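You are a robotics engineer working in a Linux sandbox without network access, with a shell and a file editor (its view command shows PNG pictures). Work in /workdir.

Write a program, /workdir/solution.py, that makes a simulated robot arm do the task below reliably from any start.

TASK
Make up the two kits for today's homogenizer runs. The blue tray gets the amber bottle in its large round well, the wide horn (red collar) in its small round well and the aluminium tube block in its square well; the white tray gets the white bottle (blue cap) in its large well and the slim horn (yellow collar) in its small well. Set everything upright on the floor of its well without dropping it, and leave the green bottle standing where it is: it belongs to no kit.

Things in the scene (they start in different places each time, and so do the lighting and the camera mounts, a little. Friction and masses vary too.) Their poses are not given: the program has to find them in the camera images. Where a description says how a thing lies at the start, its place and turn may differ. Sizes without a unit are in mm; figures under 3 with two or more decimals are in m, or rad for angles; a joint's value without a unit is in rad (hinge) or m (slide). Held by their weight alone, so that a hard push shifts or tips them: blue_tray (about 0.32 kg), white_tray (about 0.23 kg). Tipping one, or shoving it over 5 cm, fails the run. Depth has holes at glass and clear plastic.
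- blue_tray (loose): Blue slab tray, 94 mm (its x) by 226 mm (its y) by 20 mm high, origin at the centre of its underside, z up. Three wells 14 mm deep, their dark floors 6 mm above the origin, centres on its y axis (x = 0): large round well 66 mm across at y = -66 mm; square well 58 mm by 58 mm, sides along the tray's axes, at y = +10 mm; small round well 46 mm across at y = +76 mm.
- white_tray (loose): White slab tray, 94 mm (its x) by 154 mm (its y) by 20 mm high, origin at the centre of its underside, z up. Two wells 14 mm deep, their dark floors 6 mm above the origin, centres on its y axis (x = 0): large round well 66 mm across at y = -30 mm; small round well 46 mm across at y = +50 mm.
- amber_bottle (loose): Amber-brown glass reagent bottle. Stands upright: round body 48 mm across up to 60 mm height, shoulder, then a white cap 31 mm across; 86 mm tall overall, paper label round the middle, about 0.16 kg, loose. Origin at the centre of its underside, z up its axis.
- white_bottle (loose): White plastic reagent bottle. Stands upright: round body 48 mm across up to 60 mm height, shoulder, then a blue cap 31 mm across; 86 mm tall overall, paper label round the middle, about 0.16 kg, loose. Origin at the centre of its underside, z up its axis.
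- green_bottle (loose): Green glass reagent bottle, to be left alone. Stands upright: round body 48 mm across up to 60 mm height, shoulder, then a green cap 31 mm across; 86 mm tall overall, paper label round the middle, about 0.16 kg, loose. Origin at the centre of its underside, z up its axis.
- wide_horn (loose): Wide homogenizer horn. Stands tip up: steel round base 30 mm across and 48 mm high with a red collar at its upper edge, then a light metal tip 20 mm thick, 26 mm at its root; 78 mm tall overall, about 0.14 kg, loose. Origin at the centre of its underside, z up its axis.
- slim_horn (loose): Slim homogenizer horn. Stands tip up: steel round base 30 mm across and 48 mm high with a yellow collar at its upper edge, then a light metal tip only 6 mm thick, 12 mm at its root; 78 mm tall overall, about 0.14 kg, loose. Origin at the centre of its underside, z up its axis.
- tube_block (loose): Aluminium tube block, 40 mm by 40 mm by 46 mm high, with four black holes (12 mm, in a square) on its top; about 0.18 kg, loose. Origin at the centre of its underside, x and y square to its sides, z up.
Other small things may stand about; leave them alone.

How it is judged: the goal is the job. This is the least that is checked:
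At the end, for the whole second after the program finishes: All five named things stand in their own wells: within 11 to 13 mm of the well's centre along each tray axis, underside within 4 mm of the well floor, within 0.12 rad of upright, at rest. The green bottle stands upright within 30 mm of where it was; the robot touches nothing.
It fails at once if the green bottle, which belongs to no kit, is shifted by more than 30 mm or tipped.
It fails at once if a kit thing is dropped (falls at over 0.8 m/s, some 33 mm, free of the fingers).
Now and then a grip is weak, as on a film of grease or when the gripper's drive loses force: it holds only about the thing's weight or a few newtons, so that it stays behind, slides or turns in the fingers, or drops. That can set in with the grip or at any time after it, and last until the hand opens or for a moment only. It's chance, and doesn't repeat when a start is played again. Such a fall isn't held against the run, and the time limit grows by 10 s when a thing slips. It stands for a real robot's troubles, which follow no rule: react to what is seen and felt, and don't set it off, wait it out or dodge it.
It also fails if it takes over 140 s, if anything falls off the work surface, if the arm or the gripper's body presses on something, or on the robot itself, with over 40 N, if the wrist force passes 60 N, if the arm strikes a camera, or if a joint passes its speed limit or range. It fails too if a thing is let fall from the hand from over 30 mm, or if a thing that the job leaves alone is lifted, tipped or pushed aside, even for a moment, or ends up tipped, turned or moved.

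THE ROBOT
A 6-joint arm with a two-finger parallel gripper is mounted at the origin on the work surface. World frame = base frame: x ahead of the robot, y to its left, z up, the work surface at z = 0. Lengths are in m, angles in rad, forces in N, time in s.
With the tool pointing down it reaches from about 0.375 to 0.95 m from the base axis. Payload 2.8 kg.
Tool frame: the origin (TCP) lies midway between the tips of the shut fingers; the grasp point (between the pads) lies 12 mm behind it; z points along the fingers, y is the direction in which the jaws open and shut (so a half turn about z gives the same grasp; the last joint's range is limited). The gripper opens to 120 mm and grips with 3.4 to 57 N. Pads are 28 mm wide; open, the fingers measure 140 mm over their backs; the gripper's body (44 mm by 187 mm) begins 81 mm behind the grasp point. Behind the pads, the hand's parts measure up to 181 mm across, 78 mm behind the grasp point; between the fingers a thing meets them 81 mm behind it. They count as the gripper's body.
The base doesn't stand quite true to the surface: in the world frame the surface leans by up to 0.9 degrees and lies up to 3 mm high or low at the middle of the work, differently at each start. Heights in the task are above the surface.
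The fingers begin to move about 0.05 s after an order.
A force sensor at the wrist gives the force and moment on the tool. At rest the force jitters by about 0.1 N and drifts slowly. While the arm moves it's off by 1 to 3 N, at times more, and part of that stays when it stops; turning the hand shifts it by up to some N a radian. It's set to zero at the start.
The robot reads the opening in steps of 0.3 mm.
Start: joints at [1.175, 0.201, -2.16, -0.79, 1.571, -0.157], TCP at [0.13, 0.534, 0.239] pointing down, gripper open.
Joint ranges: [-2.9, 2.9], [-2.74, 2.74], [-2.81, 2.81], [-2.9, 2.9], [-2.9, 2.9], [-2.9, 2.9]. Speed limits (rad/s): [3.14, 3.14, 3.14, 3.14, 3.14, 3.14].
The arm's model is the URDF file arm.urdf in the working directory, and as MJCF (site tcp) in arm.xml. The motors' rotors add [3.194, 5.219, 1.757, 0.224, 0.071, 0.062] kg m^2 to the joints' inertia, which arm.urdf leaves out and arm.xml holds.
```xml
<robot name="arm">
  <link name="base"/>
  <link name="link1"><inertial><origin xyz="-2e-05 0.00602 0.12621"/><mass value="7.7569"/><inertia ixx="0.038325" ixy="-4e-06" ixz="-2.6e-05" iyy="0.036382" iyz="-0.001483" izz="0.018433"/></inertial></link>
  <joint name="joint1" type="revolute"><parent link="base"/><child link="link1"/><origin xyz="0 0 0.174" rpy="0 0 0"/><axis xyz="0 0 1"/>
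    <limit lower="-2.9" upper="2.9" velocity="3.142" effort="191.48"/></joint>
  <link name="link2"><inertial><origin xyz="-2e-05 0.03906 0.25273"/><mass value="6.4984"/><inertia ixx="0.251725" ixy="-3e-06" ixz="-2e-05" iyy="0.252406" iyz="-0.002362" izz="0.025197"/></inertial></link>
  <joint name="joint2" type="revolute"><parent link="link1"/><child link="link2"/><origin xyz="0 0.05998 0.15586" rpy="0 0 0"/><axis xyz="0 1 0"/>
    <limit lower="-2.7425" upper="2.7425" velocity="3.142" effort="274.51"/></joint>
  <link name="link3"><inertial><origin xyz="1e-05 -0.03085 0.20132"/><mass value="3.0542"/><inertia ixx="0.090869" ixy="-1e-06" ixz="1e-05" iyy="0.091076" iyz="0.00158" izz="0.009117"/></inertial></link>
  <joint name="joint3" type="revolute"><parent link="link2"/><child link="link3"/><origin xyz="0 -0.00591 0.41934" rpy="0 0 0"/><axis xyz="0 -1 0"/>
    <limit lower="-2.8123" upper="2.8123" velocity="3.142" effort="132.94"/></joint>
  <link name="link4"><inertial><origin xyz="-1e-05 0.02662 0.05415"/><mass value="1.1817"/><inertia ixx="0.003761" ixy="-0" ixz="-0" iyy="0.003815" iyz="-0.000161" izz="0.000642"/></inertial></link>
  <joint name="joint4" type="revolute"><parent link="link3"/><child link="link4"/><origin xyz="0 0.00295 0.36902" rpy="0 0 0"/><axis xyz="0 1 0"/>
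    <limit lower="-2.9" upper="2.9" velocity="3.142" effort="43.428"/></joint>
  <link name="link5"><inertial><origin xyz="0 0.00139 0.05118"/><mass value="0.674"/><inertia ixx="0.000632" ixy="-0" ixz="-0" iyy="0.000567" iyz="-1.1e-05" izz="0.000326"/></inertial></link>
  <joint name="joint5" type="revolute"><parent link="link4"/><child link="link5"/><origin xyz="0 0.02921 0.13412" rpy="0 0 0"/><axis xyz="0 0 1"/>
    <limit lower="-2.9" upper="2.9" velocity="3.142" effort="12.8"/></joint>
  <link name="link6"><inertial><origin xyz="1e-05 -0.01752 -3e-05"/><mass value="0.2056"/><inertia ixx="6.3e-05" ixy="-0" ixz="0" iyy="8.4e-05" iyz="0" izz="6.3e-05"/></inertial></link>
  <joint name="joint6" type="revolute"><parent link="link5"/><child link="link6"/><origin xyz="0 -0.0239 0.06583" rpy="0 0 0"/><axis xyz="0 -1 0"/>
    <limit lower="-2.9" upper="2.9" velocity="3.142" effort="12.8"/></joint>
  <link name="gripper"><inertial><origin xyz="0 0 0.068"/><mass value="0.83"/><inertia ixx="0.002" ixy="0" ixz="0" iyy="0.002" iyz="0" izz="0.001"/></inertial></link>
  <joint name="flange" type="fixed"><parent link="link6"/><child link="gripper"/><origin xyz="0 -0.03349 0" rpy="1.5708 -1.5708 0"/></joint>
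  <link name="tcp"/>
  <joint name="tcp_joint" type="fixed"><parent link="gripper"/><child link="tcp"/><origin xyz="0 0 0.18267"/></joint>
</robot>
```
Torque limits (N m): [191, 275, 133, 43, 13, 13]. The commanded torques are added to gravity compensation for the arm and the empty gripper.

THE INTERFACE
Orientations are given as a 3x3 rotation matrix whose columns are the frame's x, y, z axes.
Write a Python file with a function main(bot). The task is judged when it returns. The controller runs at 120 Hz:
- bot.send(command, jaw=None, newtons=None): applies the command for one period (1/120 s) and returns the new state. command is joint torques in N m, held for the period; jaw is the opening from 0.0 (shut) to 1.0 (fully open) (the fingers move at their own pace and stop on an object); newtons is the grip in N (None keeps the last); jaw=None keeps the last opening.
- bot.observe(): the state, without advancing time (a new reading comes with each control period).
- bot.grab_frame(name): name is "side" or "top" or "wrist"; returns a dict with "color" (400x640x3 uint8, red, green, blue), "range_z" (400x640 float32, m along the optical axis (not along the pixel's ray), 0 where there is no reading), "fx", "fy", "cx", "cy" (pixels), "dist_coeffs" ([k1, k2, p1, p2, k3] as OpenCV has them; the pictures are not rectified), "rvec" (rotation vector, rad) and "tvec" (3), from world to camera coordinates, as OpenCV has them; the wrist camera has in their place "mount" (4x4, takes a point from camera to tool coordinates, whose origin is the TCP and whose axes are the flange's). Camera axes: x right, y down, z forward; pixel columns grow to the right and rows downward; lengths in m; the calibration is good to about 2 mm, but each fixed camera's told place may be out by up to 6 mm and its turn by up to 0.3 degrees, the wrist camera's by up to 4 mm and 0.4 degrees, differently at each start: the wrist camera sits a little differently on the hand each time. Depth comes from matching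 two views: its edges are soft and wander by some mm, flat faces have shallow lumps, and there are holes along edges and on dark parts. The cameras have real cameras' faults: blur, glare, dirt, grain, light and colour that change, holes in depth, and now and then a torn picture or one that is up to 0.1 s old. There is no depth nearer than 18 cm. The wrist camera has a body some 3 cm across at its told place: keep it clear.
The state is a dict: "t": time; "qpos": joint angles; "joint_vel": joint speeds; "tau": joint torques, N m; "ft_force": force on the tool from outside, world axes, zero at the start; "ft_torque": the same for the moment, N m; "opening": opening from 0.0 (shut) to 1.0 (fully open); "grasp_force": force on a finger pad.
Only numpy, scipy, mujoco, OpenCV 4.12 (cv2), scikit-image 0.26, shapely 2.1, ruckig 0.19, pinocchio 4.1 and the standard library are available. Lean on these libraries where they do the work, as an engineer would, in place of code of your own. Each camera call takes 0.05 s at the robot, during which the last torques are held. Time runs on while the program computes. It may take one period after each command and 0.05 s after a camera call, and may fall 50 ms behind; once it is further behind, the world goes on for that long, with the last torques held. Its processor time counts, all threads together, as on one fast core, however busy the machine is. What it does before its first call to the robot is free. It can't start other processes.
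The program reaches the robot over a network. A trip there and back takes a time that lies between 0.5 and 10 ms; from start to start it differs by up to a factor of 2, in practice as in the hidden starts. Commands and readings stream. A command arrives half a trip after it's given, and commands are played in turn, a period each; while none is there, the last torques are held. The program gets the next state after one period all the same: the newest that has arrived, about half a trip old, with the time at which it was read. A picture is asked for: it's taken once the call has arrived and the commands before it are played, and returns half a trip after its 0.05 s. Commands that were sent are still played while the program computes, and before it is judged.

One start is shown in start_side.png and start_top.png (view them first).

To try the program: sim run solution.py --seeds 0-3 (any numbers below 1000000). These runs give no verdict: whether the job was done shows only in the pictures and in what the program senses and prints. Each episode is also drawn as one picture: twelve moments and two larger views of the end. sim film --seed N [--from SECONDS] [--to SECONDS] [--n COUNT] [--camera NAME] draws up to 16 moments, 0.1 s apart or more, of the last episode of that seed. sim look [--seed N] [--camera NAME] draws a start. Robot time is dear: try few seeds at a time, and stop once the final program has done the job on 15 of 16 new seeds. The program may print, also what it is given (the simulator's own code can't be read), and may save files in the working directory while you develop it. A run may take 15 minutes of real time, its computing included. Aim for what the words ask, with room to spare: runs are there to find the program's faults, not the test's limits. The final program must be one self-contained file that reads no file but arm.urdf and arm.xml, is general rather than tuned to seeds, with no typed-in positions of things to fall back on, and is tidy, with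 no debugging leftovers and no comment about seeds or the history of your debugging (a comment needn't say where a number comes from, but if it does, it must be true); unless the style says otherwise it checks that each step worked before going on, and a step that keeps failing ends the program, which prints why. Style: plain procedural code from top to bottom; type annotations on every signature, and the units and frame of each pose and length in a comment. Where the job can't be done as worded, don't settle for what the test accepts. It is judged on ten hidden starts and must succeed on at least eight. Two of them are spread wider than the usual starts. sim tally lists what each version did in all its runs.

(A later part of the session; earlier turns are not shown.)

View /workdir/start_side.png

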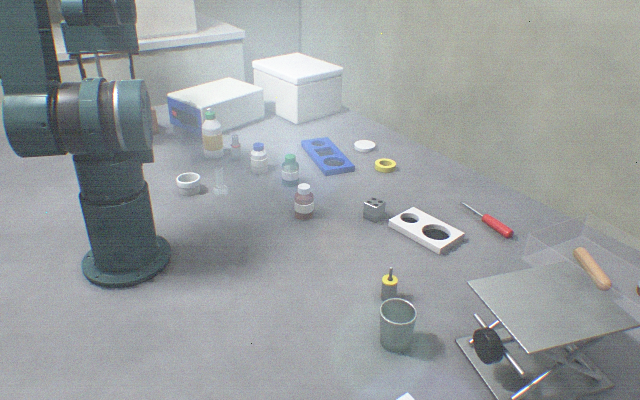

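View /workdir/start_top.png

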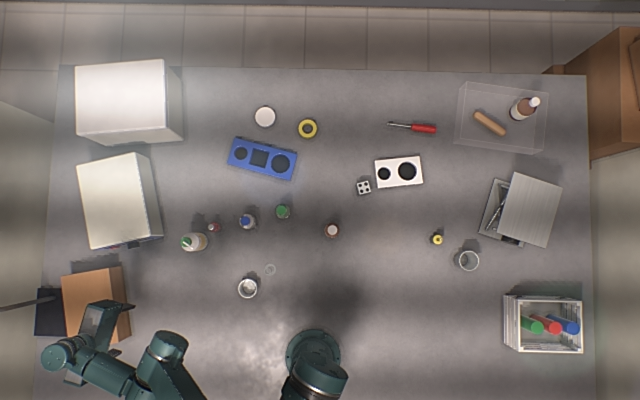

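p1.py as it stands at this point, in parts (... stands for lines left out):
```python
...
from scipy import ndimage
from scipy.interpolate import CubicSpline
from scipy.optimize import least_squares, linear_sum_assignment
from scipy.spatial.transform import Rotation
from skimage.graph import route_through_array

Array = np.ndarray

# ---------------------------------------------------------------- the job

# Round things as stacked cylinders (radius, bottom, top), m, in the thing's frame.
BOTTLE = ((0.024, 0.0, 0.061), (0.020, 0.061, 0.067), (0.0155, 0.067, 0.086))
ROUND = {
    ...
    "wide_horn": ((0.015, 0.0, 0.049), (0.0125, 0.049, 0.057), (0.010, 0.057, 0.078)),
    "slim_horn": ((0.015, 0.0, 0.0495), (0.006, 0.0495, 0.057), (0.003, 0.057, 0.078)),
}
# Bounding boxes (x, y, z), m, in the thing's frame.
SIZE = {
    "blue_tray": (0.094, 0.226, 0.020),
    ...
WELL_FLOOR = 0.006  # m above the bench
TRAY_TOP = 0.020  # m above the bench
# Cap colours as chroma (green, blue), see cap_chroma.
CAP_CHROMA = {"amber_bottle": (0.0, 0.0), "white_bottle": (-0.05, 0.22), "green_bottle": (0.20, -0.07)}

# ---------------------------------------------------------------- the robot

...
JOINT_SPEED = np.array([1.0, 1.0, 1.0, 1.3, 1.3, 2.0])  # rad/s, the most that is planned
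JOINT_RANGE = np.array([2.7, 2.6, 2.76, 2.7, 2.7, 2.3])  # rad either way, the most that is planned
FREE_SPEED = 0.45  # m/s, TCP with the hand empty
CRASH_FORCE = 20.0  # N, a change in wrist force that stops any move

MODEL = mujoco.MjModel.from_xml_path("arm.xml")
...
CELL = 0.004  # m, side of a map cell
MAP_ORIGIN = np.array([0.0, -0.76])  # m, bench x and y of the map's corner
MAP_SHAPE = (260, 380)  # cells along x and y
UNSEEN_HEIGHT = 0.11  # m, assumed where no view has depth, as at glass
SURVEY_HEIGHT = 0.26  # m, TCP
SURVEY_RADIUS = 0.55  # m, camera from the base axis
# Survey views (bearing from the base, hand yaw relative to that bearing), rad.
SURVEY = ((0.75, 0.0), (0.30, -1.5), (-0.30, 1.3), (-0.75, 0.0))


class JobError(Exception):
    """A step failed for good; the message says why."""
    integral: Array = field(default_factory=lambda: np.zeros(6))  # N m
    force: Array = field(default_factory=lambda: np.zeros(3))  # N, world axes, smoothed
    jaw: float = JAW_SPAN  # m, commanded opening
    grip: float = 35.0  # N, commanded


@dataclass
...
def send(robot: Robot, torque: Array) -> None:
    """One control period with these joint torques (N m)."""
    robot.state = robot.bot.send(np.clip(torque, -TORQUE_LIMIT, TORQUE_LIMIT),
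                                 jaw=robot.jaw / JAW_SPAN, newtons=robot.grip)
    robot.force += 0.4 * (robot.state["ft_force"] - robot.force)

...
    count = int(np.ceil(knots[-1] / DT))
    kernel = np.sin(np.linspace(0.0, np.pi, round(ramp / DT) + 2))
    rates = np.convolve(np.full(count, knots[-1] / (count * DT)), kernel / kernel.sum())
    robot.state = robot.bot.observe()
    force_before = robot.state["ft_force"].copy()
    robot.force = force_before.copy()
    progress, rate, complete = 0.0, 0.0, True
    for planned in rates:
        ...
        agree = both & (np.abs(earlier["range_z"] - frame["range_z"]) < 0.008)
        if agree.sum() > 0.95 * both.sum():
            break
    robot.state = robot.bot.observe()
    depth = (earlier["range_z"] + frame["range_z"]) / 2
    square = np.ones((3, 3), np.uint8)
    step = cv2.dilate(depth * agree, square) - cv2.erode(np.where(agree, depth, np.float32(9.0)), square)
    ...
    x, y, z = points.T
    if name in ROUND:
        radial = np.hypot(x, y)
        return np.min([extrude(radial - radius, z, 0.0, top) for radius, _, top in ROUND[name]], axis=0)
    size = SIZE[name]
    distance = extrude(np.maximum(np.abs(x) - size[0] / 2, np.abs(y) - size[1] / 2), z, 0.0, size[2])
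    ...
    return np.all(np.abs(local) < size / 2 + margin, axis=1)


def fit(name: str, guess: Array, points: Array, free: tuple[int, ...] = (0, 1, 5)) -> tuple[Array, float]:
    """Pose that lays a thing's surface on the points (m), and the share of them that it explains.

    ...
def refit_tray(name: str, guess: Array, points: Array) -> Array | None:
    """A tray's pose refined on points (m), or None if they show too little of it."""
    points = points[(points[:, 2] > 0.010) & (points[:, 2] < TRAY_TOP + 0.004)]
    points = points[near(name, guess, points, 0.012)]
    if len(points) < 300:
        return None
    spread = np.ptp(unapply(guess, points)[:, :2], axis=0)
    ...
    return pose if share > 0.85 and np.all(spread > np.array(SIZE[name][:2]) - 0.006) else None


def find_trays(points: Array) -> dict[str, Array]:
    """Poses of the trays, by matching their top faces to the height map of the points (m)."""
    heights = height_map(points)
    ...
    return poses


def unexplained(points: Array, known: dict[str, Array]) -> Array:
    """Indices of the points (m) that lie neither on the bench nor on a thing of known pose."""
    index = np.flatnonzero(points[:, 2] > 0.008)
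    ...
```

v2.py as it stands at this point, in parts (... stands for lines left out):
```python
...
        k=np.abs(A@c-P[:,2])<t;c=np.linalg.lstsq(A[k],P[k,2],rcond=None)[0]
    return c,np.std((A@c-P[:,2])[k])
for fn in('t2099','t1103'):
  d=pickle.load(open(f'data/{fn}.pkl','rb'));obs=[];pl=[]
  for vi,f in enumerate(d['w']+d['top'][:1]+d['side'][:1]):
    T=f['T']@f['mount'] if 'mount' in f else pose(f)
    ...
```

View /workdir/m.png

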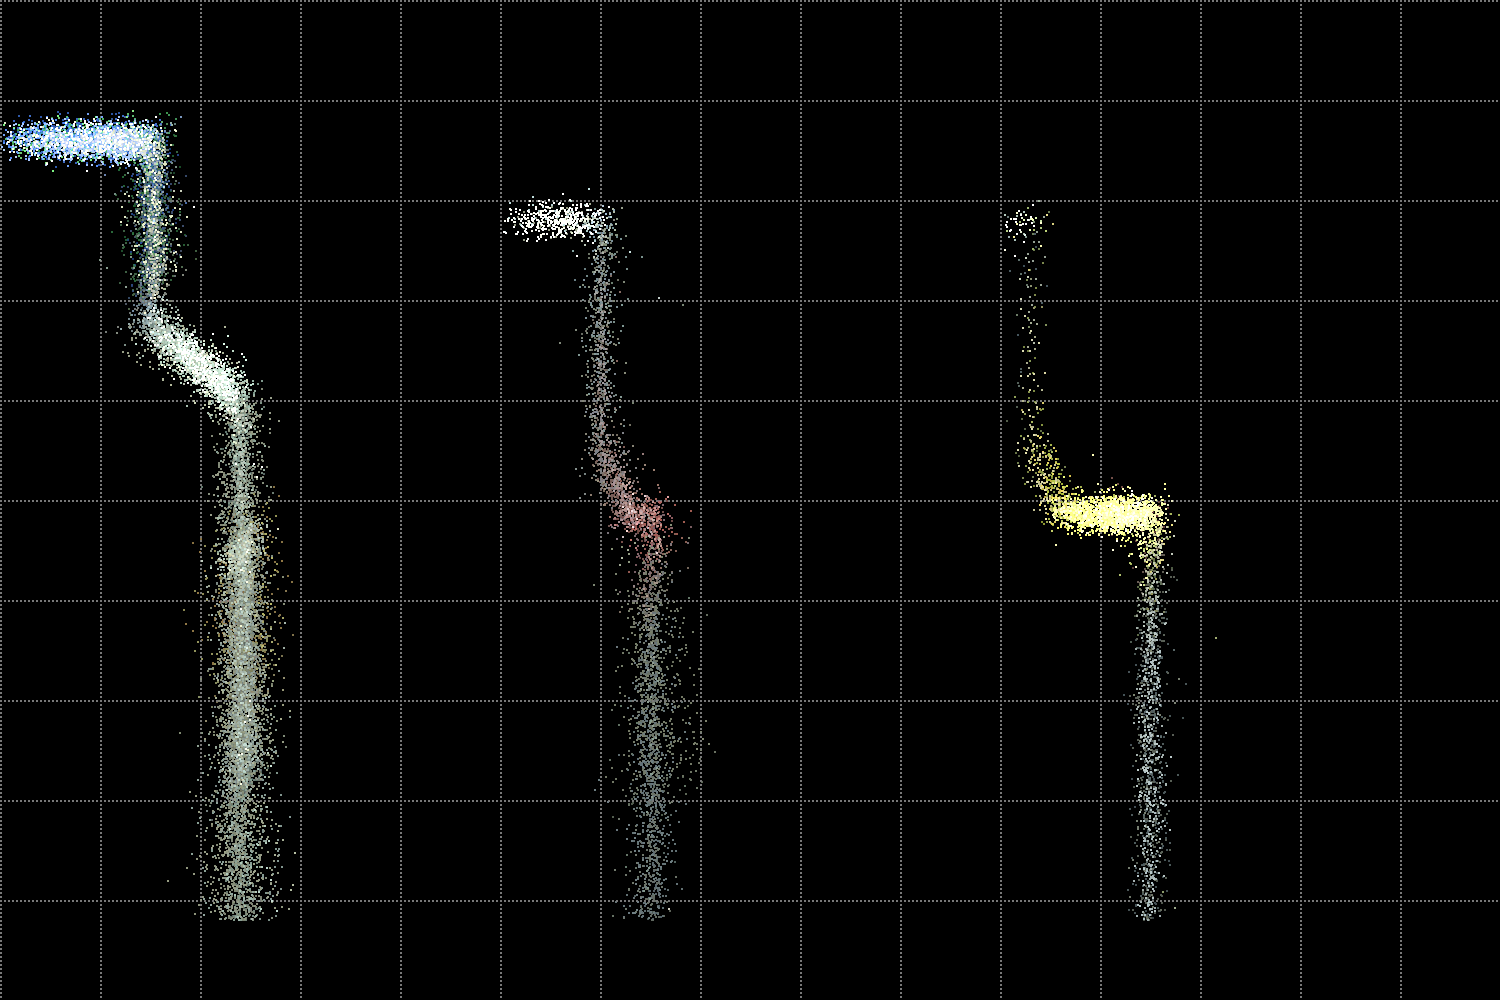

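```bash
cd /workdir; python - <<'E'
s=open('p1.py').read()
a=s.index('# Round things as stacked');b=s.index('# Bounding boxes')
s=s[:a]+'''# Round things as nested cylinders (radius, height), m, standing on the thing's origin.
BOTTLE = ((0.024, 0.061), (0.021, 0.0635), (0.018, 0.0665), (0.0155, 0.086))
ROUND = {
    "amber_bottle": BOTTLE,
    "white_bottle": BOTTLE,
    "green_bottle": BOTTLE,
    "wide_horn": ((0.015, 0.049), (0.012, 0.053), (0.010, 0.078)),
    "slim_horn": ((0.015, 0.049), (0.005, 0.054), (0.003, 0.078)),
}
'''+s[b:]
s=s.replace('''[extrude(radial - radius, z, 0.0, top) for radius, _, top in ROUND[name]]''','''[extrude(radial - radius, z, 0.0, top) for radius, top in ROUND[name]]''')
s=s.replace('''CAP_CHROMA = {"amber_bottle": (0.0, 0.0), "white_bottle": (-0.05, 0.22), "green_bottle": (0.20, -0.07)}
''','''CAP_CHROMA = {"amber_bottle": (0.0, 0.0), "white_bottle": (-0.04, 0.16), "green_bottle": (0.12, -0.04)}
# Height (m) of the grasp point above each thing's underside.
GRASP_HEIGHT = {"amber_bottle": 0.040, "white_bottle": 0.040, "wide_horn": 0.035, "slim_horn": 0.035,
                "tube_block": 0.034}
ATTEMPTS = 6  # grasps allowed for one thing
''')
s=s.replace('''CRASH_FORCE = 20.0''','''CARRY_SPEED = 0.20  # m/s
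TOUCH_SPEED = 0.04  # m/s
GRIP_FORCE = 35.0  # N
JAW_PLAY = 0.028  # m, how much wider than a thing the jaws open
CARRY_HEIGHT = 0.048  # m, underside of a carried thing: clears a tray even if it has slid in the pads
LOOK_HEIGHT = 0.15  # m, TCP; keeps a bottle's cap beyond the camera's nearest depth
TOUCH_FORCE = 5.0  # N
CRASH_FORCE = 20.0''')
s=s.replace('''    grip: float = 35.0  # N, commanded
''','''    camera: Array = field(default_factory=lambda: np.zeros(3))  # m, tool frame, as told
''').replace('newtons=robot.grip','newtons=GRIP_FORCE')
s=s.replace('''UNSEEN_HEIGHT =''','''LEVEL = 0.004  # m, height step of the clearance field
LEVELS = 64
ROOM = 0.012  # m, sideways gap wanted between the hand and anything else
WORK_RADII = (0.41, 0.82)  # m from the base axis, between which things are carried
UNSEEN_HEIGHT =''')
a=s.index('def find_trays');b=s.index('def unexplained')
s=s[:a]+'''def guess_trays(points: Array) -> dict[str, Array]:
    """Rough poses of the trays, by matching their top faces to the height map of the points (m)."""
    heights = height_map(points)[::2, ::2]
    evidence = (np.abs(heights - TRAY_TOP) < 0.007).astype(np.float32) - (np.abs(heights) < 0.012)
    offsets = np.arange(-17, 18) * 2 * CELL
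    grid = np.stack(np.meshgrid(offsets, offsets, [0.012], indexing="ij"), -1).reshape(-1, 3)
    poses = {}
    for name in TRAYS:
        best_score = 0.35
        for yaw in np.arange(0.0, 2 * np.pi, np.pi / 24):
            pose = make_pose(np.zeros(3), [0.0, 0.0, yaw])
            face = surface_distance(name, unapply(pose, grid)) < 0
            template = (np.where(face, 1, -1) * near(name, pose, grid, 0.016)).astype(np.float32)
            scores = cv2.filter2D(evidence, -1, template.reshape(len(offsets), -1) / np.abs(template).sum(),
                                  borderType=cv2.BORDER_CONSTANT)
            if scores.max() > best_score:
                pose[:2, 3] = cell_centre(2 * np.array(np.unravel_index(scores.argmax(), scores.shape)))
                best_score, poses[name] = scores.max(), pose
        if name in poses:
            rows, cols = cells(solid(name, poses[name], CELL))
            evidence[rows // 2, cols // 2] = 0.0
    return poses


'''+s[b:]
s=s.replace('''def fit(name''','''def box(low: tuple[float, ...], high: tuple[float, ...], step: float) -> Array:
    """Points (m), at most step (m) apart, that fill the box between two corners (m)."""
    axes = [np.linspace(a, b, int(np.ceil((b - a) / step)) + 1) for a, b in zip(low, high)]
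    return np.stack(np.meshgrid(*axes), -1).reshape(-1, 3)


def solid(name: str, pose: Array, step: float) -> Array:
    """Points (m), at most step (m) apart, that fill a thing at a pose, in the pose's parent frame."""
    x, y, z = SIZE[name]
    points = box((-x / 2, -y / 2, 0.0), (x / 2, y / 2, z), step)
    return apply(pose, points[surface_distance(name, points) < 0.002])


def fit(name''')
s=s.replace('''    robot.state = robot.bot.observe()
    depth =''','''    robot.state = robot.bot.observe()
    robot.camera = frame["mount"][:3, 3]
    depth =''')
s=s.replace('''    points = points[near(name, guess, points, 0.012)]
''','''    points = points[near(name, guess, points, 0.016)]
''')
s=s.replace("from scipy.spatial.transform import Rotation\n","")
open('p1.py','w').write(s)
E
cat > p2.py <<'E'


def fit_standing(name: str, points: Array) -> tuple[Array, float]:
    """Upright pose of a thing on a heap of points (m), and the share of them that it explains."""
    summit = points[points[:, 2] > np.percentile(points[:, 2], 97) - 0.012]
    crown = np.percentile(points[:, 2], 99.5)
    outline = cv2.minAreaRect(summit[:, :2].astype(np.float32) * 1000)
    if name == "slim_horn":  # its thin tip may be missing from the depth picture
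        base = crown - (SIZE[name][2] if crown > 0.074 else ROUND[name][0][1])
    else:
        base = crown - SIZE[name][2]
    if not -0.012 < base < TRAY_TOP + 0.008:
        return np.eye(4), 0.0
    guess = make_pose(np.r_[summit[:, :2].mean(axis=0), max(base - 0.002, 0.0)],
                      [0.0, 0.0, np.radians(outline[2])])
    pose, share = fit(name, guess, points, (0, 1, 2) if name in ROUND else (0, 1, 2, 5))
    return pose, share if -0.004 < pose[2, 3] < TRAY_TOP + 0.004 else 0.0


def fit_fallen(name: str, points: Array) -> tuple[Array, float]:
    """Pose of a leaning or lying thing on a heap of points (m), and the share that it explains."""
    centre = points.mean(axis=0)
    azimuth = heading(np.linalg.eigh(np.cov(points[:, :2].T))[1][:, 1])
    if name in ROUND:
        leans = [(angle, azimuth + turn) for angle in (0.7, np.pi / 2) for turn in (0.0, np.pi)]
    else:
        leans = [(0.4, azimuth + turn) for turn in np.arange(8) * np.pi / 4]
    fits = []
    for angle, direction in leans:
        guess = make_pose(np.zeros(3), [0.0, 0.0, direction]) @ make_pose(np.zeros(3), [0.0, angle, 0.0])
        guess[:3, 3] = centre - [0.0, 0.0, 0.35 * SIZE[name][0]] - guess[:3, 2] * SIZE[name][2] / 2
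        fits.append(fit(name, guess, points, (0, 1, 2, 3, 4) if name in ROUND else (0, 1, 2, 3, 4, 5)))
    return max(fits, key=lambda found: found[1])


def identify(names: tuple[str, ...], points: Array, colors: Array, blobs: list[Array],
             fitter: Callable[[str, Array], tuple[Array, float]]) -> dict[str, Array]:
    """Poses of those named things that match a blob of points (m), by shape and then cap colour."""
    grey = np.median(thin(colors, 5000), axis=0)
    cost, fits = np.full((len(names), len(blobs)), 100.0), {}
    for column, blob in enumerate(blobs):
        for row, name in enumerate(names):
            shape = ROUND.get(name)
            if (shape, column) not in fits:
                fits[shape, column] = fitter(name, points[blob])
            pose, share = fits[shape, column]
            if share > 0.85:
                cost[row, column] = 1.0 - share
                if name in CAP_CHROMA:
                    chroma = cap_chroma(pose, points[blob], colors[blob], grey)
                    cost[row, column] += 20.0 * np.sum((chroma - CAP_CHROMA[name]) ** 2)
    return {names[row]: fits[ROUND.get(names[row]), column][0]
            for row, column in zip(*linear_sum_assignment(np.minimum(cost, 100.0))) if cost[row, column] < 100.0}


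# ---------------------------------------------------------------- surveying

def camera_over(robot: Robot, place: Array, z: float, yaw: float) -> Array:
    """The hand, with the TCP at height z (m) and this yaw (rad), whose camera is over a place (m)."""
    offset = apply(hand_pose(np.array([0.0, 0.0, 0.0, yaw, 0.0])), robot.camera)
    return np.r_[place[:2] - offset[:2], z, yaw, 0.0]


def present_hand(robot: Robot) -> Array:
    """The hand, taken as pointing down, at the commanded joint angles."""
    pose = np.linalg.inv(robot.bench) @ tool_pose(robot.q)
    return np.r_[pose[:3, 3], heading(pose[:, 0]), 0.0]


def sweep(robot: Robot, stations: tuple[tuple[float, float], ...]) -> list[View]:
    """Views from the survey height at stations (bearing, relative hand yaw), rad."""
    robot.jaw = 0.01
    move(robot, line(robot.hand, at_height(robot.hand, SURVEY_HEIGHT)))
    views = []
    for bearing, turn in stations:
        place = SURVEY_RADIUS * np.array([np.cos(bearing), np.sin(bearing)])
        move(robot, arc(robot.hand, camera_over(robot, place, SURVEY_HEIGHT, bearing + turn)))
        views.append(take_view(robot))
    return views


def level(points: Array) -> tuple[Array, Array]:
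    """Pose (to the points' frame) of the nearly level surface under points (m), and which lie on it."""
    design, plane = np.c_[points[:, :2], np.ones(len(points))], np.zeros(3)
    for tolerance in (0.025, 0.010, 0.005, 0.003):
        flat = np.abs(design @ plane - points[:, 2]) < tolerance
        plane = np.linalg.lstsq(design[flat], points[flat, 2], rcond=None)[0]
    return make_pose([0.0, 0.0, plane[2]], [plane[1], -plane[0], 0.0]), flat


def calibrate(robot: Robot, views: list[View]) -> None:
    """Set the bench frame and the camera's mount so that views at different hand yaws agree."""
    floors, levelled, to_tool = [], [], []
    for view in views:
        world = apply(view.tool, view.points)
        sample = np.flatnonzero(np.linalg.norm(world[:, :2] - view.tool[:2, 3], axis=1) < 0.35)[::41]
        surface, flat = level(world[sample])
        floors.append(thin(view.points[sample[flat]], 300))
        levelled.append(unapply(surface, world))
        to_tool.append(np.linalg.inv(view.tool) @ surface)

    # Landmarks are the trays' and things' centres: (view number, place in that view's levelled frame).
    rough_trays, marks = guess_trays(np.vstack(levelled)), []
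    for number, points in enumerate(levelled):
        found = [refit_tray(name, pose, points) for name, pose in rough_trays.items()]
        marks += [(number, pose[:3, 3] + [0.0, 0.0, TRAY_TOP]) for pose in found if pose is not None]
        for blob in find_blobs(points, {}):
            pose, share = max((fit_standing(name, points[blob]) for name in
                               ("white_bottle", "wide_horn", "slim_horn", "tube_block")), key=lambda f: f[1])
            if share > 0.95 and abs(pose[2, 3]) < 0.004:
                marks.append((number, np.r_[pose[:2, 3], points[blob, 2].mean()]))
    places = np.array([place[:2] for _, place in marks]).reshape(-1, 2)
    same = np.linalg.norm(places[:, None] - places, axis=2) < 0.022
    if np.sum(same.sum(axis=1) > 1) < 6:
        raise JobError("too few things were seen twice to calibrate the wrist camera")
    tool_marks = [(number, apply(to_tool[number], place)) for number, place in marks]

    def frames(values: Array) -> tuple[Array, Array]:
        return make_pose([0.0, 0.0, values[0]], [*values[1:3], 0.0]), make_pose(values[3:6], values[6:])

    def residual(values: Array) -> Array:
        bench, fix = frames(values)
        to_bench = [np.linalg.inv(bench) @ view.tool @ fix for view in views]
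        heights = [apply(pose, floor)[:, 2] for pose, floor in zip(to_bench, floors)]
        seen = np.array([apply(to_bench[number], mark)[:2] for number, mark in tool_marks])
        scatter = seen - same @ seen / same.sum(axis=1, keepdims=True)
        return np.r_[0.3 * np.concatenate(heights), scatter.ravel(), 0.1 * values[3:]]

    result = least_squares(residual, np.zeros(9), loss="soft_l1", f_scale=0.001, x_scale=0.003)
    robot.bench, robot.mount_fix = frames(result.x)
    robot.hand = present_hand(robot)


def read_scene(robot: Robot, views: list[View]) -> Scene:
    """Whatever named things the views show, and a height map of the rest."""
    points = np.vstack([bench_points(robot, view) for view in views])
    colors = np.vstack([view.colors for view in views])
    trays = {name: refit_tray(name, pose, points) for name, pose in guess_trays(points).items()}
    poses = {name: pose for name, pose in trays.items() if pose is not None}
    for fitter in (fit_standing, fit_fallen):
        missing = tuple(name for name in LOOSE if name not in poses)
        if missing:
            poses |= identify(missing, points, colors, find_blobs(points, poses), fitter)

    clutter = np.maximum(height_map(points[unexplained(points, poses)]), 0.0)
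    unseen = height_map(points) < -0.5
    for name, pose in poses.items():
        unseen &= ~ndimage.binary_dilation(height_map(solid(name, pose, CELL * 0.7)) > -0.5, iterations=3)
    clutter[ndimage.binary_opening(unseen, np.ones((3, 3)))] = UNSEEN_HEIGHT
    return Scene(poses, clutter)


def survey(robot: Robot, first: bool) -> Scene:
    """Find every named thing; the first survey also calibrates the camera."""
    views = sweep(robot, SURVEY)
    if first:
        calibrate(robot, views)
    scene = read_scene(robot, views)
    if len(scene.poses) < len(SIZE):
        views += sweep(robot, SECOND_SURVEY)
        scene = read_scene(robot, views)
    missing = [name for name in SIZE if name not in scene.poses]
    if missing:
        raise JobError(f"cannot find {', '.join(missing)}")
    return scene


# ---------------------------------------------------------------- planning

def clearance_field(scene: Scene, without: str = "") -> Array:
    """For each height level, each cell's sideways distance (m) to anything taller, save one thing."""
    heights = scene.clutter
    for name, pose in scene.poses.items():
        if name != without:
            heights = np.maximum(heights, height_map(solid(name, pose, CELL * 0.7)))
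    return CELL * np.array([cv2.distanceTransform((heights <= (k + 0.05) * LEVEL).astype(np.uint8), cv2.DIST_L2, 5)
                            for k in range(LEVELS)]) - CELL / 2


def hand_shape(gap: float) -> Array:
    """Points (m, tool frame) that outline the hand with its pads a gap (m) apart."""
    finger = box((-0.014, gap / 2, -0.09), (0.014, gap / 2 + 0.011, 0.0), 0.014)
    body = box((-0.022, -0.094, -0.18), (0.022, 0.094, -0.09), 0.016)
    camera = box((0.03, 0.0, -0.18), (0.09, 0.038, -0.145), 0.016)
    wrist = box((-0.055, -0.055, -0.185), (0.055, 0.055, -0.185), 0.016)
    return np.vstack([finger, finger * [1, -1, 1], body, camera, wrist])


def gap_at(space: Array, points: Array) -> Array:
    """Sideways distance (m) from points (m) to whatever reaches their height; 0 below the bench."""
    levels = np.floor((points[..., 2] - 0.002) / LEVEL).astype(int)
    return np.where(levels < 0, 0.0, space[(np.clip(levels, 0, LEVELS - 1), *cells(points))])


def room(space: Array, hands: Array, shape: Array) -> float:
    """Least sideways gap (m) round a shape (m, tool frame) at any of the hands."""
    return float(gap_at(space, np.array([apply(hand_pose(hand), shape) for hand in hands])).min())


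def lift_clear(space: Array, hands: Array, shape: Array, margin: float) -> Array:
    """The hands, raised just enough to keep the shape (m, tool frame) margin (m) from everything."""
    for rise in np.arange(0.0, 0.3, 0.01):
        if room(space, hands + [0.0, 0.0, rise - 0.012, 0.0, 0.0], shape) >= margin:
            return hands + [0.0, 0.0, rise, 0.0, 0.0]
    raise JobError("there is no free way for the hand")


def reachable(robot: Robot, space: Array, hand: Array) -> bool:
    """Whether the arm can take the hand with its wrist links clear of everything."""
    seed = np.array([heading(hand) - 0.15, 0.4, -2.0, -0.8, np.pi / 2, heading(hand) - 0.15 - hand[3]])
    if solve_joints(robot, hand, seed) is None:
        return False
    links = unapply(robot.bench, DATA.xpos[4:7])
    return bool(gap_at(space, links - [0.0, 0.0, 0.07]).min() > 0.07)


def yaw_choices(place: Array, yaw: float, step: float) -> Array:
    """Yaws (rad), whole steps (rad) from yaw, that the last joint allows at a place (m)."""
    yaws = yaw + step * np.arange(-round(7 / step), round(7 / step) + 1)
    return yaws[np.abs(yaws - heading(place) + 0.15) < 1.95]


def grasp_hand(point: Array, yaw: float, pitch: float) -> Array:
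    """The hand with this yaw and pitch (rad) whose grasp point is at a point (m)."""
    return np.r_[apply(hand_pose(np.r_[point, yaw, pitch]), np.array([0.0, 0.0, PAD_SETBACK])), yaw, pitch]


def best_hand(robot: Robot, space: Array, hands: list[Array], gap: float, liked_yaw: float) -> Array | None:
    """Of the hands, open by gap (m), a reachable one with much room and a yaw near the liked (rad)."""
    shape = hand_shape(gap)
    rooms = [room(space, hand[None], shape) for hand in hands]
    merit = [min(free, 2 * ROOM) - 0.002 * abs(hand[3] - liked_yaw) for free, hand in zip(rooms, hands)]
    for index in np.argsort(merit)[::-1]:
        if rooms[index] > 0.003 and reachable(robot, space, hands[index]):
            return hands[index]
    return None


def well_pose(scene: Scene, name: str) -> Array:
    """Pose of the centre of the floor of a thing's well, with the tray's axes."""
    tray, centre, _ = WELLS[name]
    return scene.poses[tray] @ make_pose([0.0, centre, WELL_FLOOR], np.zeros(3))


def plan_standing(robot: Robot, space: Array, name: str, pose: Array, liked_yaw: float) -> Array | None:
    """The hand that grasps, or lets go of, a thing standing at a pose."""
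    point = pose[:3, 3] + [0.0, 0.0, GRASP_HEIGHT[name]]
    yaws = yaw_choices(point, heading(pose[:, 0]), np.pi / 12 if name in ROUND else np.pi / 2)
    return best_hand(robot, space, [grasp_hand(point, yaw, 0.0) for yaw in yaws], SIZE[name][0] + JAW_PLAY,
                     liked_yaw)


def plan_righting(robot: Robot, space: Array, name: str, pose: Array) -> tuple[Array, Array]:
    """Hands that grasp a fallen thing and that stand it on a free spot of the bench nearby."""
    gap, angle = SIZE[name][0] + JAW_PLAY, tilt(pose)
    point = apply(pose, np.array([0.0, 0.0, GRASP_HEIGHT[name]]))
    spots = cell_centre(np.argwhere(space[2, ::8, ::8] > 0.07) * 8)
    spots = spots[np.abs(np.hypot(*spots.T) - SURVEY_RADIUS) < 0.11]
    spots = spots[np.argsort(np.linalg.norm(spots - point[:2], axis=1))][:24:3]
    # The turn upright is shared between the pitch at the grasp and the pitch at the release.
    for left_over in ([0.0] if angle < 0.8 else []) + [angle * share for share in (0.5, 0.65, 0.8, 0.35)]:
        for rise in (0.0, 0.004, 0.008):
            for sign, azimuth in ((1.0, heading(pose[:, 2]) + np.pi), (-1.0, heading(pose[:, 2]))):
                grasp = best_hand(robot, space, [grasp_hand(point + [0.0, 0.0, rise], yaw, sign * (angle - left_over))
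                                                 for yaw in yaw_choices(point, azimuth, 2 * np.pi)], gap, 0.0)
                for spot in spots if grasp is not None else ():
                    above = np.r_[spot, GRASP_HEIGHT[name] + rise * np.cos(angle)]
                    release = best_hand(robot, space, [grasp_hand(above, yaw, -sign * left_over) for yaw in
                                                       yaw_choices(spot, grasp[3], np.pi / 6)], gap, grasp[3])
                    if release is not None:
                        return grasp, release
    raise JobError(f"{name} has fallen where the hand cannot stand it up")


def carry_route(space: Array, name: str, start: Array, end: Array) -> Array:
    """Hands from start to end that keep a low-carried thing away from obstacles and off trays."""
    def crowding(height: float, reach: float) -> Array:
        return np.clip(1.0 - (space[int(height / LEVEL)] - reach) / 0.05, 0.0, 1.5) ** 2

    radius = np.hypot(*cell_centre(np.moveaxis(np.indices(MAP_SHAPE), 0, -1)).transpose(2, 0, 1))
    cost = (1.0 + 30.0 * crowding(0.03, SIZE[name][0] / 2 + 0.012) + 30.0 * crowding(0.14, 0.085)
            + 2.0 * crowding(0.012, 0.0) + 3000.0 * np.abs(radius - np.clip(radius, *WORK_RADII)))
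    route = cell_centre(route_through_array(cost, cells(start), cells(end))[0])
    route = np.vstack([start[:2], route[1:-1], end[:2]])
    route = ndimage.gaussian_filter1d(np.pad(route, ((24, 24), (0, 0)), "reflect", reflect_type="odd"),
                                      6.0, axis=0)[24:-24]
    along = np.r_[0.0, np.cumsum(np.linalg.norm(np.diff(route, axis=0), axis=1))]
    share = np.linspace(0.0, 1.0, int(along[-1] / 0.012) + len(line(start, np.r_[start[:3], end[3:]])))
    hands = start + (end - start) * (share ** 2 * (3 - 2 * share))[:, None]
    hands[:, :2] = np.array([np.interp(share * along[-1], along, column) for column in route.T]).T
    return hands


# ---------------------------------------------------------------- handling

def travel(robot: Robot, scene: Scene, goal: Array) -> Array:
    """Take the empty hand over everything to straight above the goal; returns the hand reached."""
    z = max(goal[2], 0.11)
    hands = arc(at_height(robot.hand, z), at_height(goal, z))
    hands = lift_clear(clearance_field(scene), hands, hand_shape(max(robot.jaw, opening(robot))), 2 * ROOM)
    if robot.hand[2] < hands[0, 2]:
        move(robot, line(robot.hand, hands[0]))
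    hands[:, 2] = np.linspace(robot.hand[2], hands[-1, 2], len(hands))
    move(robot, hands)
    return hands[-1]


def look_at(robot: Robot, scene: Scene, place: Array, z: float, yaw: float) -> tuple[Array, Array]:
    """Points (m) and colours seen from over a place (m), the TCP at least z (m) high; updates the trays."""
    radius = np.hypot(*place[:2])
    place = place[:2] * np.clip(radius, 0.47, WORK_RADII[1]) / radius
    travel(robot, scene, camera_over(robot, place, z, yaw))
    view = take_view(robot)
    points = bench_points(robot, view)
    for name in TRAYS:
        if np.linalg.norm(scene.poses[name][:2, 3] - place) < 0.12:
            pose = refit_tray(name, scene.poses[name], points)
            scene.poses[name] = scene.poses[name] if pose is None else pose
    return points, view.colors


def locate(scene: Scene, name: str, points: Array, colors: Array) -> bool:
    """Update a thing's pose from the points (m) that nothing else explains; False if it is not there."""
    others = {other: pose for other, pose in scene.poses.items() if other != name}
    new = points[:, 2] > cv2.dilate(scene.clutter, np.ones((3, 3), np.uint8))[cells(points)] + 0.006
    points, colors = points[new], colors[new]
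    blobs = sorted(find_blobs(points, others),
                   key=lambda blob: np.linalg.norm(points[blob, :2].mean(axis=0) - scene.poses[name][:2, 3]))
    for blob in blobs[:3]:
        for fitter in (fit_standing, fit_fallen):
            pose, share = fitter(name, points[blob])
            if share > 0.9:
                scene.poses[name] = pose
                return True
    return False


def inspect(robot: Robot, scene: Scene, name: str, yaw: float) -> None:
    """Measure a thing's pose afresh: from close by, else from higher up, else by a new survey."""
    place = scene.poses[name][:3, 3]
    if locate(scene, name, *look_at(robot, scene, place, LOOK_HEIGHT, yaw)):
        if np.linalg.norm(scene.poses[name][:2, 3] - place[:2]) < 0.06:
            return
    elif not locate(scene, name, *look_at(robot, scene, place, SURVEY_HEIGHT, heading(place))):
        print(f"{name} is not where it should be: surveying again")
        fresh = survey(robot, first=False)
        scene.poses, scene.clutter = fresh.poses, fresh.clutter
    place = scene.poses[name][:3, 3]
    locate(scene, name, *look_at(robot, scene, place, LOOK_HEIGHT, heading(place)))


def in_well(scene: Scene, name: str) -> bool:
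    """Whether a thing was last seen standing on the floor of its well."""
    offset = unapply(well_pose(scene, name), scene.poses[name][:3, 3])
    return tilt(scene.poses[name]) < 0.1 and np.abs(offset[:2]).max() < 0.011 and abs(offset[2]) < 0.005


def close_on(robot: Robot, name: str) -> bool:
    """Shut the jaws; True if they press firmly on something as wide as the thing."""
    set_jaw(robot, 0.0)
    hold(robot, 0.1)
    rest(robot)
    return abs(opening(robot) - SIZE[name][0]) < 0.004 and robot.state["grasp_force"] > 0.5 * GRIP_FORCE


def set_down(robot: Robot, lowest: float) -> None:
    """Lower the hand until the wrist feels support, or the TCP is at the lowest height (m)."""
    free = robot.state["ft_force"][2]

    def supported() -> bool:
        return robot.force[2] - free > TOUCH_FORCE

    while robot.hand[2] > lowest + 5e-4:
        follow(robot, line(robot.hand, at_height(robot.hand, lowest)), TOUCH_SPEED, supported, ramp=0.15)
        if robot.force[2] - free > 0.7 * TOUCH_FORCE or abs(robot.force[2] - free) > CRASH_FORCE:
            return


def let_go(robot: Robot, name: str) -> None:
    """Open the jaws and draw the hand straight up off a thing."""
    set_jaw(robot, SIZE[name][0] + JAW_PLAY)
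    move(robot, line(robot.hand, at_height(robot.hand, max(LOOK_HEIGHT, robot.hand[2] + 0.03))), 0.3)


def transfer(robot: Robot, scene: Scene, name: str, space: Array, grasp: Array, release: Array) -> None:
    """Grasp a thing at one hand and set it down at another, or sooner if the grip fails.

    Leaves in the scene the pose at which the thing is expected.
    """
    in_hand = np.linalg.inv(hand_pose(grasp)) @ scene.poses[name]
    shape = np.vstack([hand_shape(SIZE[name][0]), solid(name, in_hand, 0.008)])
    z = release[2] - (hand_pose(release) @ in_hand)[2, 3] + CARRY_HEIGHT
    z = max(z, grasp[2] + 0.03)
    route = lift_clear(space, carry_route(space, name, at_height(grasp, z), at_height(release, z)), shape, ROOM)

    robot.jaw = SIZE[name][0] + JAW_PLAY
    travel(robot, scene, grasp)
    move(robot, line(robot.hand, grasp), 0.2)
    if not close_on(robot, name):
        print(f"{name}: no firm grip ({opening(robot) * 1000:.0f} mm, {robot.state['grasp_force']:.0f} N)")
        let_go(robot, name)
        return
    width = opening(robot)

    def slipping() -> bool:
        return abs(opening(robot) - width) > 0.002 or robot.state["grasp_force"] < 0.4 * GRIP_FORCE

    carried = (follow(robot, line(robot.hand, route[0]), 0.15, slipping)
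               and follow(robot, route, CARRY_SPEED, slipping)
               and follow(robot, line(robot.hand, at_height(release, z)), 0.15, slipping))
    if carried:
        set_down(robot, release[2] - 0.004)
    else:
        print(f"{name}: the grip failed at t = {robot.state['t']:.1f} s; setting it down")
        hold(robot, 0.3)
        if opening(robot) > 0.003:
            underside = apply(hand_pose(robot.hand), shape)[:, 2].min()
            set_down(robot, robot.hand[2] - underside - 0.003)
    scene.poses[name] = hand_pose(robot.hand) @ in_hand
    let_go(robot, name)


def kit(robot: Robot, scene: Scene, name: str) -> None:
    """Work on one thing until it is seen standing in its well."""
    space = clearance_field(scene, without=name)
    grasp = plan_standing(robot, space, name, scene.poses[name], heading(scene.poses[name][:, 3]))
    inspect(robot, scene, name, heading(scene.poses[name][:, 3]) if grasp is None else grasp[3])
    for _ in range(ATTEMPTS):
        if in_well(scene, name):
            break
        space, pose = clearance_field(scene, without=name), scene.poses[name]
        if tilt(pose) > 0.15:
            print(f"{name} has fallen: standing it up")
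            grasp, release = plan_righting(robot, space, name, pose)
        else:
            grasp = plan_standing(robot, space, name, pose, robot.hand[3])
            release = None if grasp is None else plan_standing(robot, space, name, well_pose(scene, name), grasp[3])
            if release is None:
                raise JobError(f"the hand has no room at {name} or at its well")
        transfer(robot, scene, name, space, grasp, release)
        inspect(robot, scene, name, robot.hand[3])
    if not in_well(scene, name):
        raise JobError(f"{name} is not in its well after {ATTEMPTS} grasps")
    offset = unapply(well_pose(scene, name), scene.poses[name][:3, 3])
    print(f"{name} stands in its well, off by {np.round(offset * 1000, 1)} mm, at t = {robot.state['t']:.1f} s")


def next_thing(robot: Robot, scene: Scene, waiting: list[str]) -> str:
    """The nearest of the waiting things, putting off those that are hemmed in."""
    def effort(name: str) -> float:
        space, pose = clearance_field(scene, without=name), scene.poses[name]
        grasp = plan_standing(robot, space, name, pose, robot.hand[3])
        free = 0.0 if grasp is None else room(space, grasp[None], hand_shape(SIZE[name][0] + JAW_PLAY))
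        return np.linalg.norm(pose[:2, 3] - robot.hand[:2]) + 200.0 * max(0.0, ROOM - free)

    return min(waiting, key=effort)


def make_kits(robot: Robot) -> None:
    """Survey, fill the wells, and look both trays over until nothing is amiss."""
    robot.camera = robot.bot.grab_frame("wrist")["mount"][:3, 3]
    scene = survey(robot, first=True)
    waiting = list(WELLS)
    for _ in range(3):
        while waiting:
            name = next_thing(robot, scene, waiting)
            kit(robot, scene, name)
            waiting.remove(name)
        for tray in sorted(TRAYS, key=lambda t: np.linalg.norm(scene.poses[t][:2, 3] - robot.hand[:2])):
            place = scene.poses[tray][:3, 3]
            seen = look_at(robot, scene, place, LOOK_HEIGHT + 0.03, heading(place))
            waiting += [name for name in WELLS if WELLS[name][0] == tray
                        and not (locate(scene, name, *seen) and in_well(scene, name))]
        if not waiting:
            return
    raise JobError(f"the last check keeps failing for {', '.join(waiting)}")


def main(bot: Any) -> None:
    state = bot.observe()
    robot = Robot(bot, state, state["qpos"].copy(), np.zeros(5))
    robot.hand = present_hand(robot)
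    try:
        make_kits(robot)
        print(f"both kits are made up at t = {robot.state['t']:.1f} s")
    except JobError as error:
        print(f"stopped: {error}")
    rest(robot)
E
cat p1.py p2.py > solution.py
python - <<'E'
s=open('solution.py').read()
s=s.replace('''(-0.75, 0.0))
''','''(-0.75, 0.0))
SECOND_SURVEY = ((-1.0, 0.6), (-0.5, 0.0), (0.0, 0.0), (0.5, 0.0), (1.0, -0.6))
''')
open('solution.py','w').write(s)
E
cat > dev.py <<'E'
import sys,pickle,time,traceback,numpy as np
sys.path.insert(0,'/workdir')
import solution as S
REC={'log':[],'views':[],'ev':[],'pics':[]}
def wrap(name,pre=None,post=None):
    f=getattr(S,name)
    def g(*a,**k):
        if pre:pre(*a,**k)
        r=f(*a,**k)
        if post:post(r,*a,**k)
        return r
    setattr(S,name,g)
def lg(r,robot,q,v,a):
    s=robot.state;REC['log'].append(np.r_[s['t'],q,v,s['qpos'],s['ft_force'],s['ft_torque'],s['opening']*120,s['grasp_force'],robot.integral])
wrap('servo',post=lg)
def tv(r,robot): REC['views'].append((robot.state['t'],r));REC['cam']=robot.camera
wrap('take_view',post=tv)
def cal(r,robot,v): REC['bench']=robot.bench;REC['fix']=robot.mount_fix;print('calibrated',robot.bot.observe()['t'],(robot.mount_fix[:3,3]*1e3).round(1))
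wrap('calibrate',post=cal)
def sv(r,robot,first): REC['scene']=pickle.dumps(r);print('surveyed',robot.bot.observe()['t'])
wrap('survey',post=sv)
def sd(r,robot,low): print('  set_down t=%.1f above limit %.1f mm'%(robot.state['t'],(robot.hand[2]-low)*1e3),robot.force.round(1))
def pic(robot,*a):
    REC['pics'].append((robot.state['t'],robot.bot.grab_frame('wrist')['color']))
wrap('set_down',pre=pic,post=sd)
def co(r,robot,name): print('  grip %s t=%.1f %.1f mm %.1f N'%(name,robot.state['t'],S.opening(robot)*1e3,robot.state['grasp_force']),robot.force.round(1));pic(robot)
wrap('close_on',post=co)
def lc(r,space,h,shape,m):
    if m==S.ROOM: REC['ev'].append(r);print('  carry z %.3f (+%.2f) len %.2f'%(r[0,2],r[0,2]-h[0,2],np.linalg.norm(np.diff(r[:,:2],axis=0),axis=1).sum()))
wrap('lift_clear',post=lc)
def run(bot,fn):
    tag='%05.0f'%(abs(bot.grab_frame('top')['tvec'][0])*1e6);print('tag',tag)
    try: fn(bot)
    except Exception: traceback.print_exc(file=sys.stdout)
    finally:
        for _,v in REC['views']: v.points=v.points.astype('f4')
        pickle.dump(REC,open(f'data/r{tag}.pkl','wb'))
def main(bot): run(bot,S.main)
E
cat > o2.py <<'E'
from solution import *
import pickle,time
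np.set_printoptions(precision=1,suppress=True,linewidth=170)
class B:
    def __init__(s,f):s.f=f
    def send(s,*a,**k):return s.observe()
    def observe(s):return {'qpos':s.f['q'],'joint_vel':np.zeros(6),'ft_force':np.zeros(3)}
    def grab_frame(s,n):return s.f
ims=[]
for fn in('t2099','t1103'):
    d=pickle.load(open(f'data/{fn}.pkl','rb'));V=[]
    for i in(0,2,3,6):
        f=d['w'][i];b=B(f);r=Robot(b,b.observe(),f['q'],None);V.append(take_view(r))
    t=time.process_time();calibrate(r,V);t1=time.process_time();sc=read_scene(r,V);t2=time.process_time()
    sp=clearance_field(sc);t3=time.process_time();print(t1-t,t2-t1,t3-t2,r.mount_fix[:3,3]*1e3,cv2.Rodrigues(r.mount_fix[:3,:3])[0].T*1e3)
    for n,p in sc.poses.items():print(n,p[:3,3]*1e3)
    h=sc.clutter
    for n,p in sc.poses.items():h=np.maximum(h,height_map(solid(n,p,.003)))
    im=cv2.resize(cv2.applyColorMap((h/.22*255).clip(0,255).astype('u1'),cv2.COLORMAP_TURBO),None,fx=3,fy=3,interpolation=0)
    for n in WELLS:
        t=time.process_time();sp=clearance_field(sc,n);g=plan_standing(r,sp,n,sc.poses[n],0);e=plan_standing(r,sp,n,well_pose(sc,n),g[3]);R=carry_route(sp,n,g,e)
        print(n,g[3],e[3],room(sp,g[None],hand_shape(SIZE[n][0]+JAW_PLAY))*1e3,time.process_time()-t)
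        cv2.polylines(im,[((R[:,:2]-MAP_ORIGIN)/CELL*3)[:,::-1].astype('i4')],False,(255,255,255))
    ims.append(im[::-1,::-1])
cv2.imwrite('m.png',np.vstack(ims))
E
python o2.py
```

View /workdir/m.png

```text
0.919693869 0.7158949159999999 0.06977066700000023 [1.8 2.9 0. ] [[-1.6  0.2  1.1]]
blue_tray [ 665.3 -116.3    0. ]
white_tray [500.6 260.    0. ]
amber_bottle [281.5 355.5   0.2]
white_bottle [ 470.9 -239.1   -0.1]
green_bottle [ 480.4 -389.2   -0. ]
wide_horn [350.4 277.8   0.1]
slim_horn [ 556.7 -152.7   -0.4]
tube_block [546.7 113.2   0.2]
amber_bottle -0.6300889336316159 -0.5588723510276197 18.787600100040436 0.11306950299999974
tube_block -0.40233297125940504 0.22652581236982866 203.57519388198853 0.061522323000000156
wide_horn 0.041112149853934854 -0.03527357542932075 37.20000013709068 0.07723537000000036
white_bottle -0.09613505534578914 -0.04593210021377238 58.725595474243164 0.0741328590000001
slim_horn -1.4798041018301589 -1.3549290392095195 26.78760141134262 0.06573250500000016
0.8944289910000003 1.0608073639999995 0.10329990099999975 [ 1.9 -0.6  0.1] [[ 2.8 -0.9 -2.2]]
blue_tray [636.9 192.8   0. ]
white_tray [551.8 -95.2   0. ]
amber_bottle [ 484.8 -350.1   -0.1]
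white_bottle [523.6 284.6  -0.3]
green_bottle [365.1 356.5  -0.2]
wide_horn [ 513.4 -273.3   -0.3]
slim_horn [513.3  53.3  -0.4]
tube_block [423.1 -21.5  -0.1]
amber_bottle -1.7020173893366382 -1.7741693038844373 24.362798780202866 0.07193284800000033
tube_block 0.17342303446375304 -0.20337297708954083 60.3627972304821 0.06252564399999994
wide_horn -1.3002572838180286 -1.2505705282861386 24.362798780202866 0.0777252009999998
white_bottle 0.10267484687664252 0.043378712682814624 63.562795519828796 0.07107016700000024
slim_horn -0.06299294768613461 0.043378712682814624 57.15039372444153 0.05690723200000036
```

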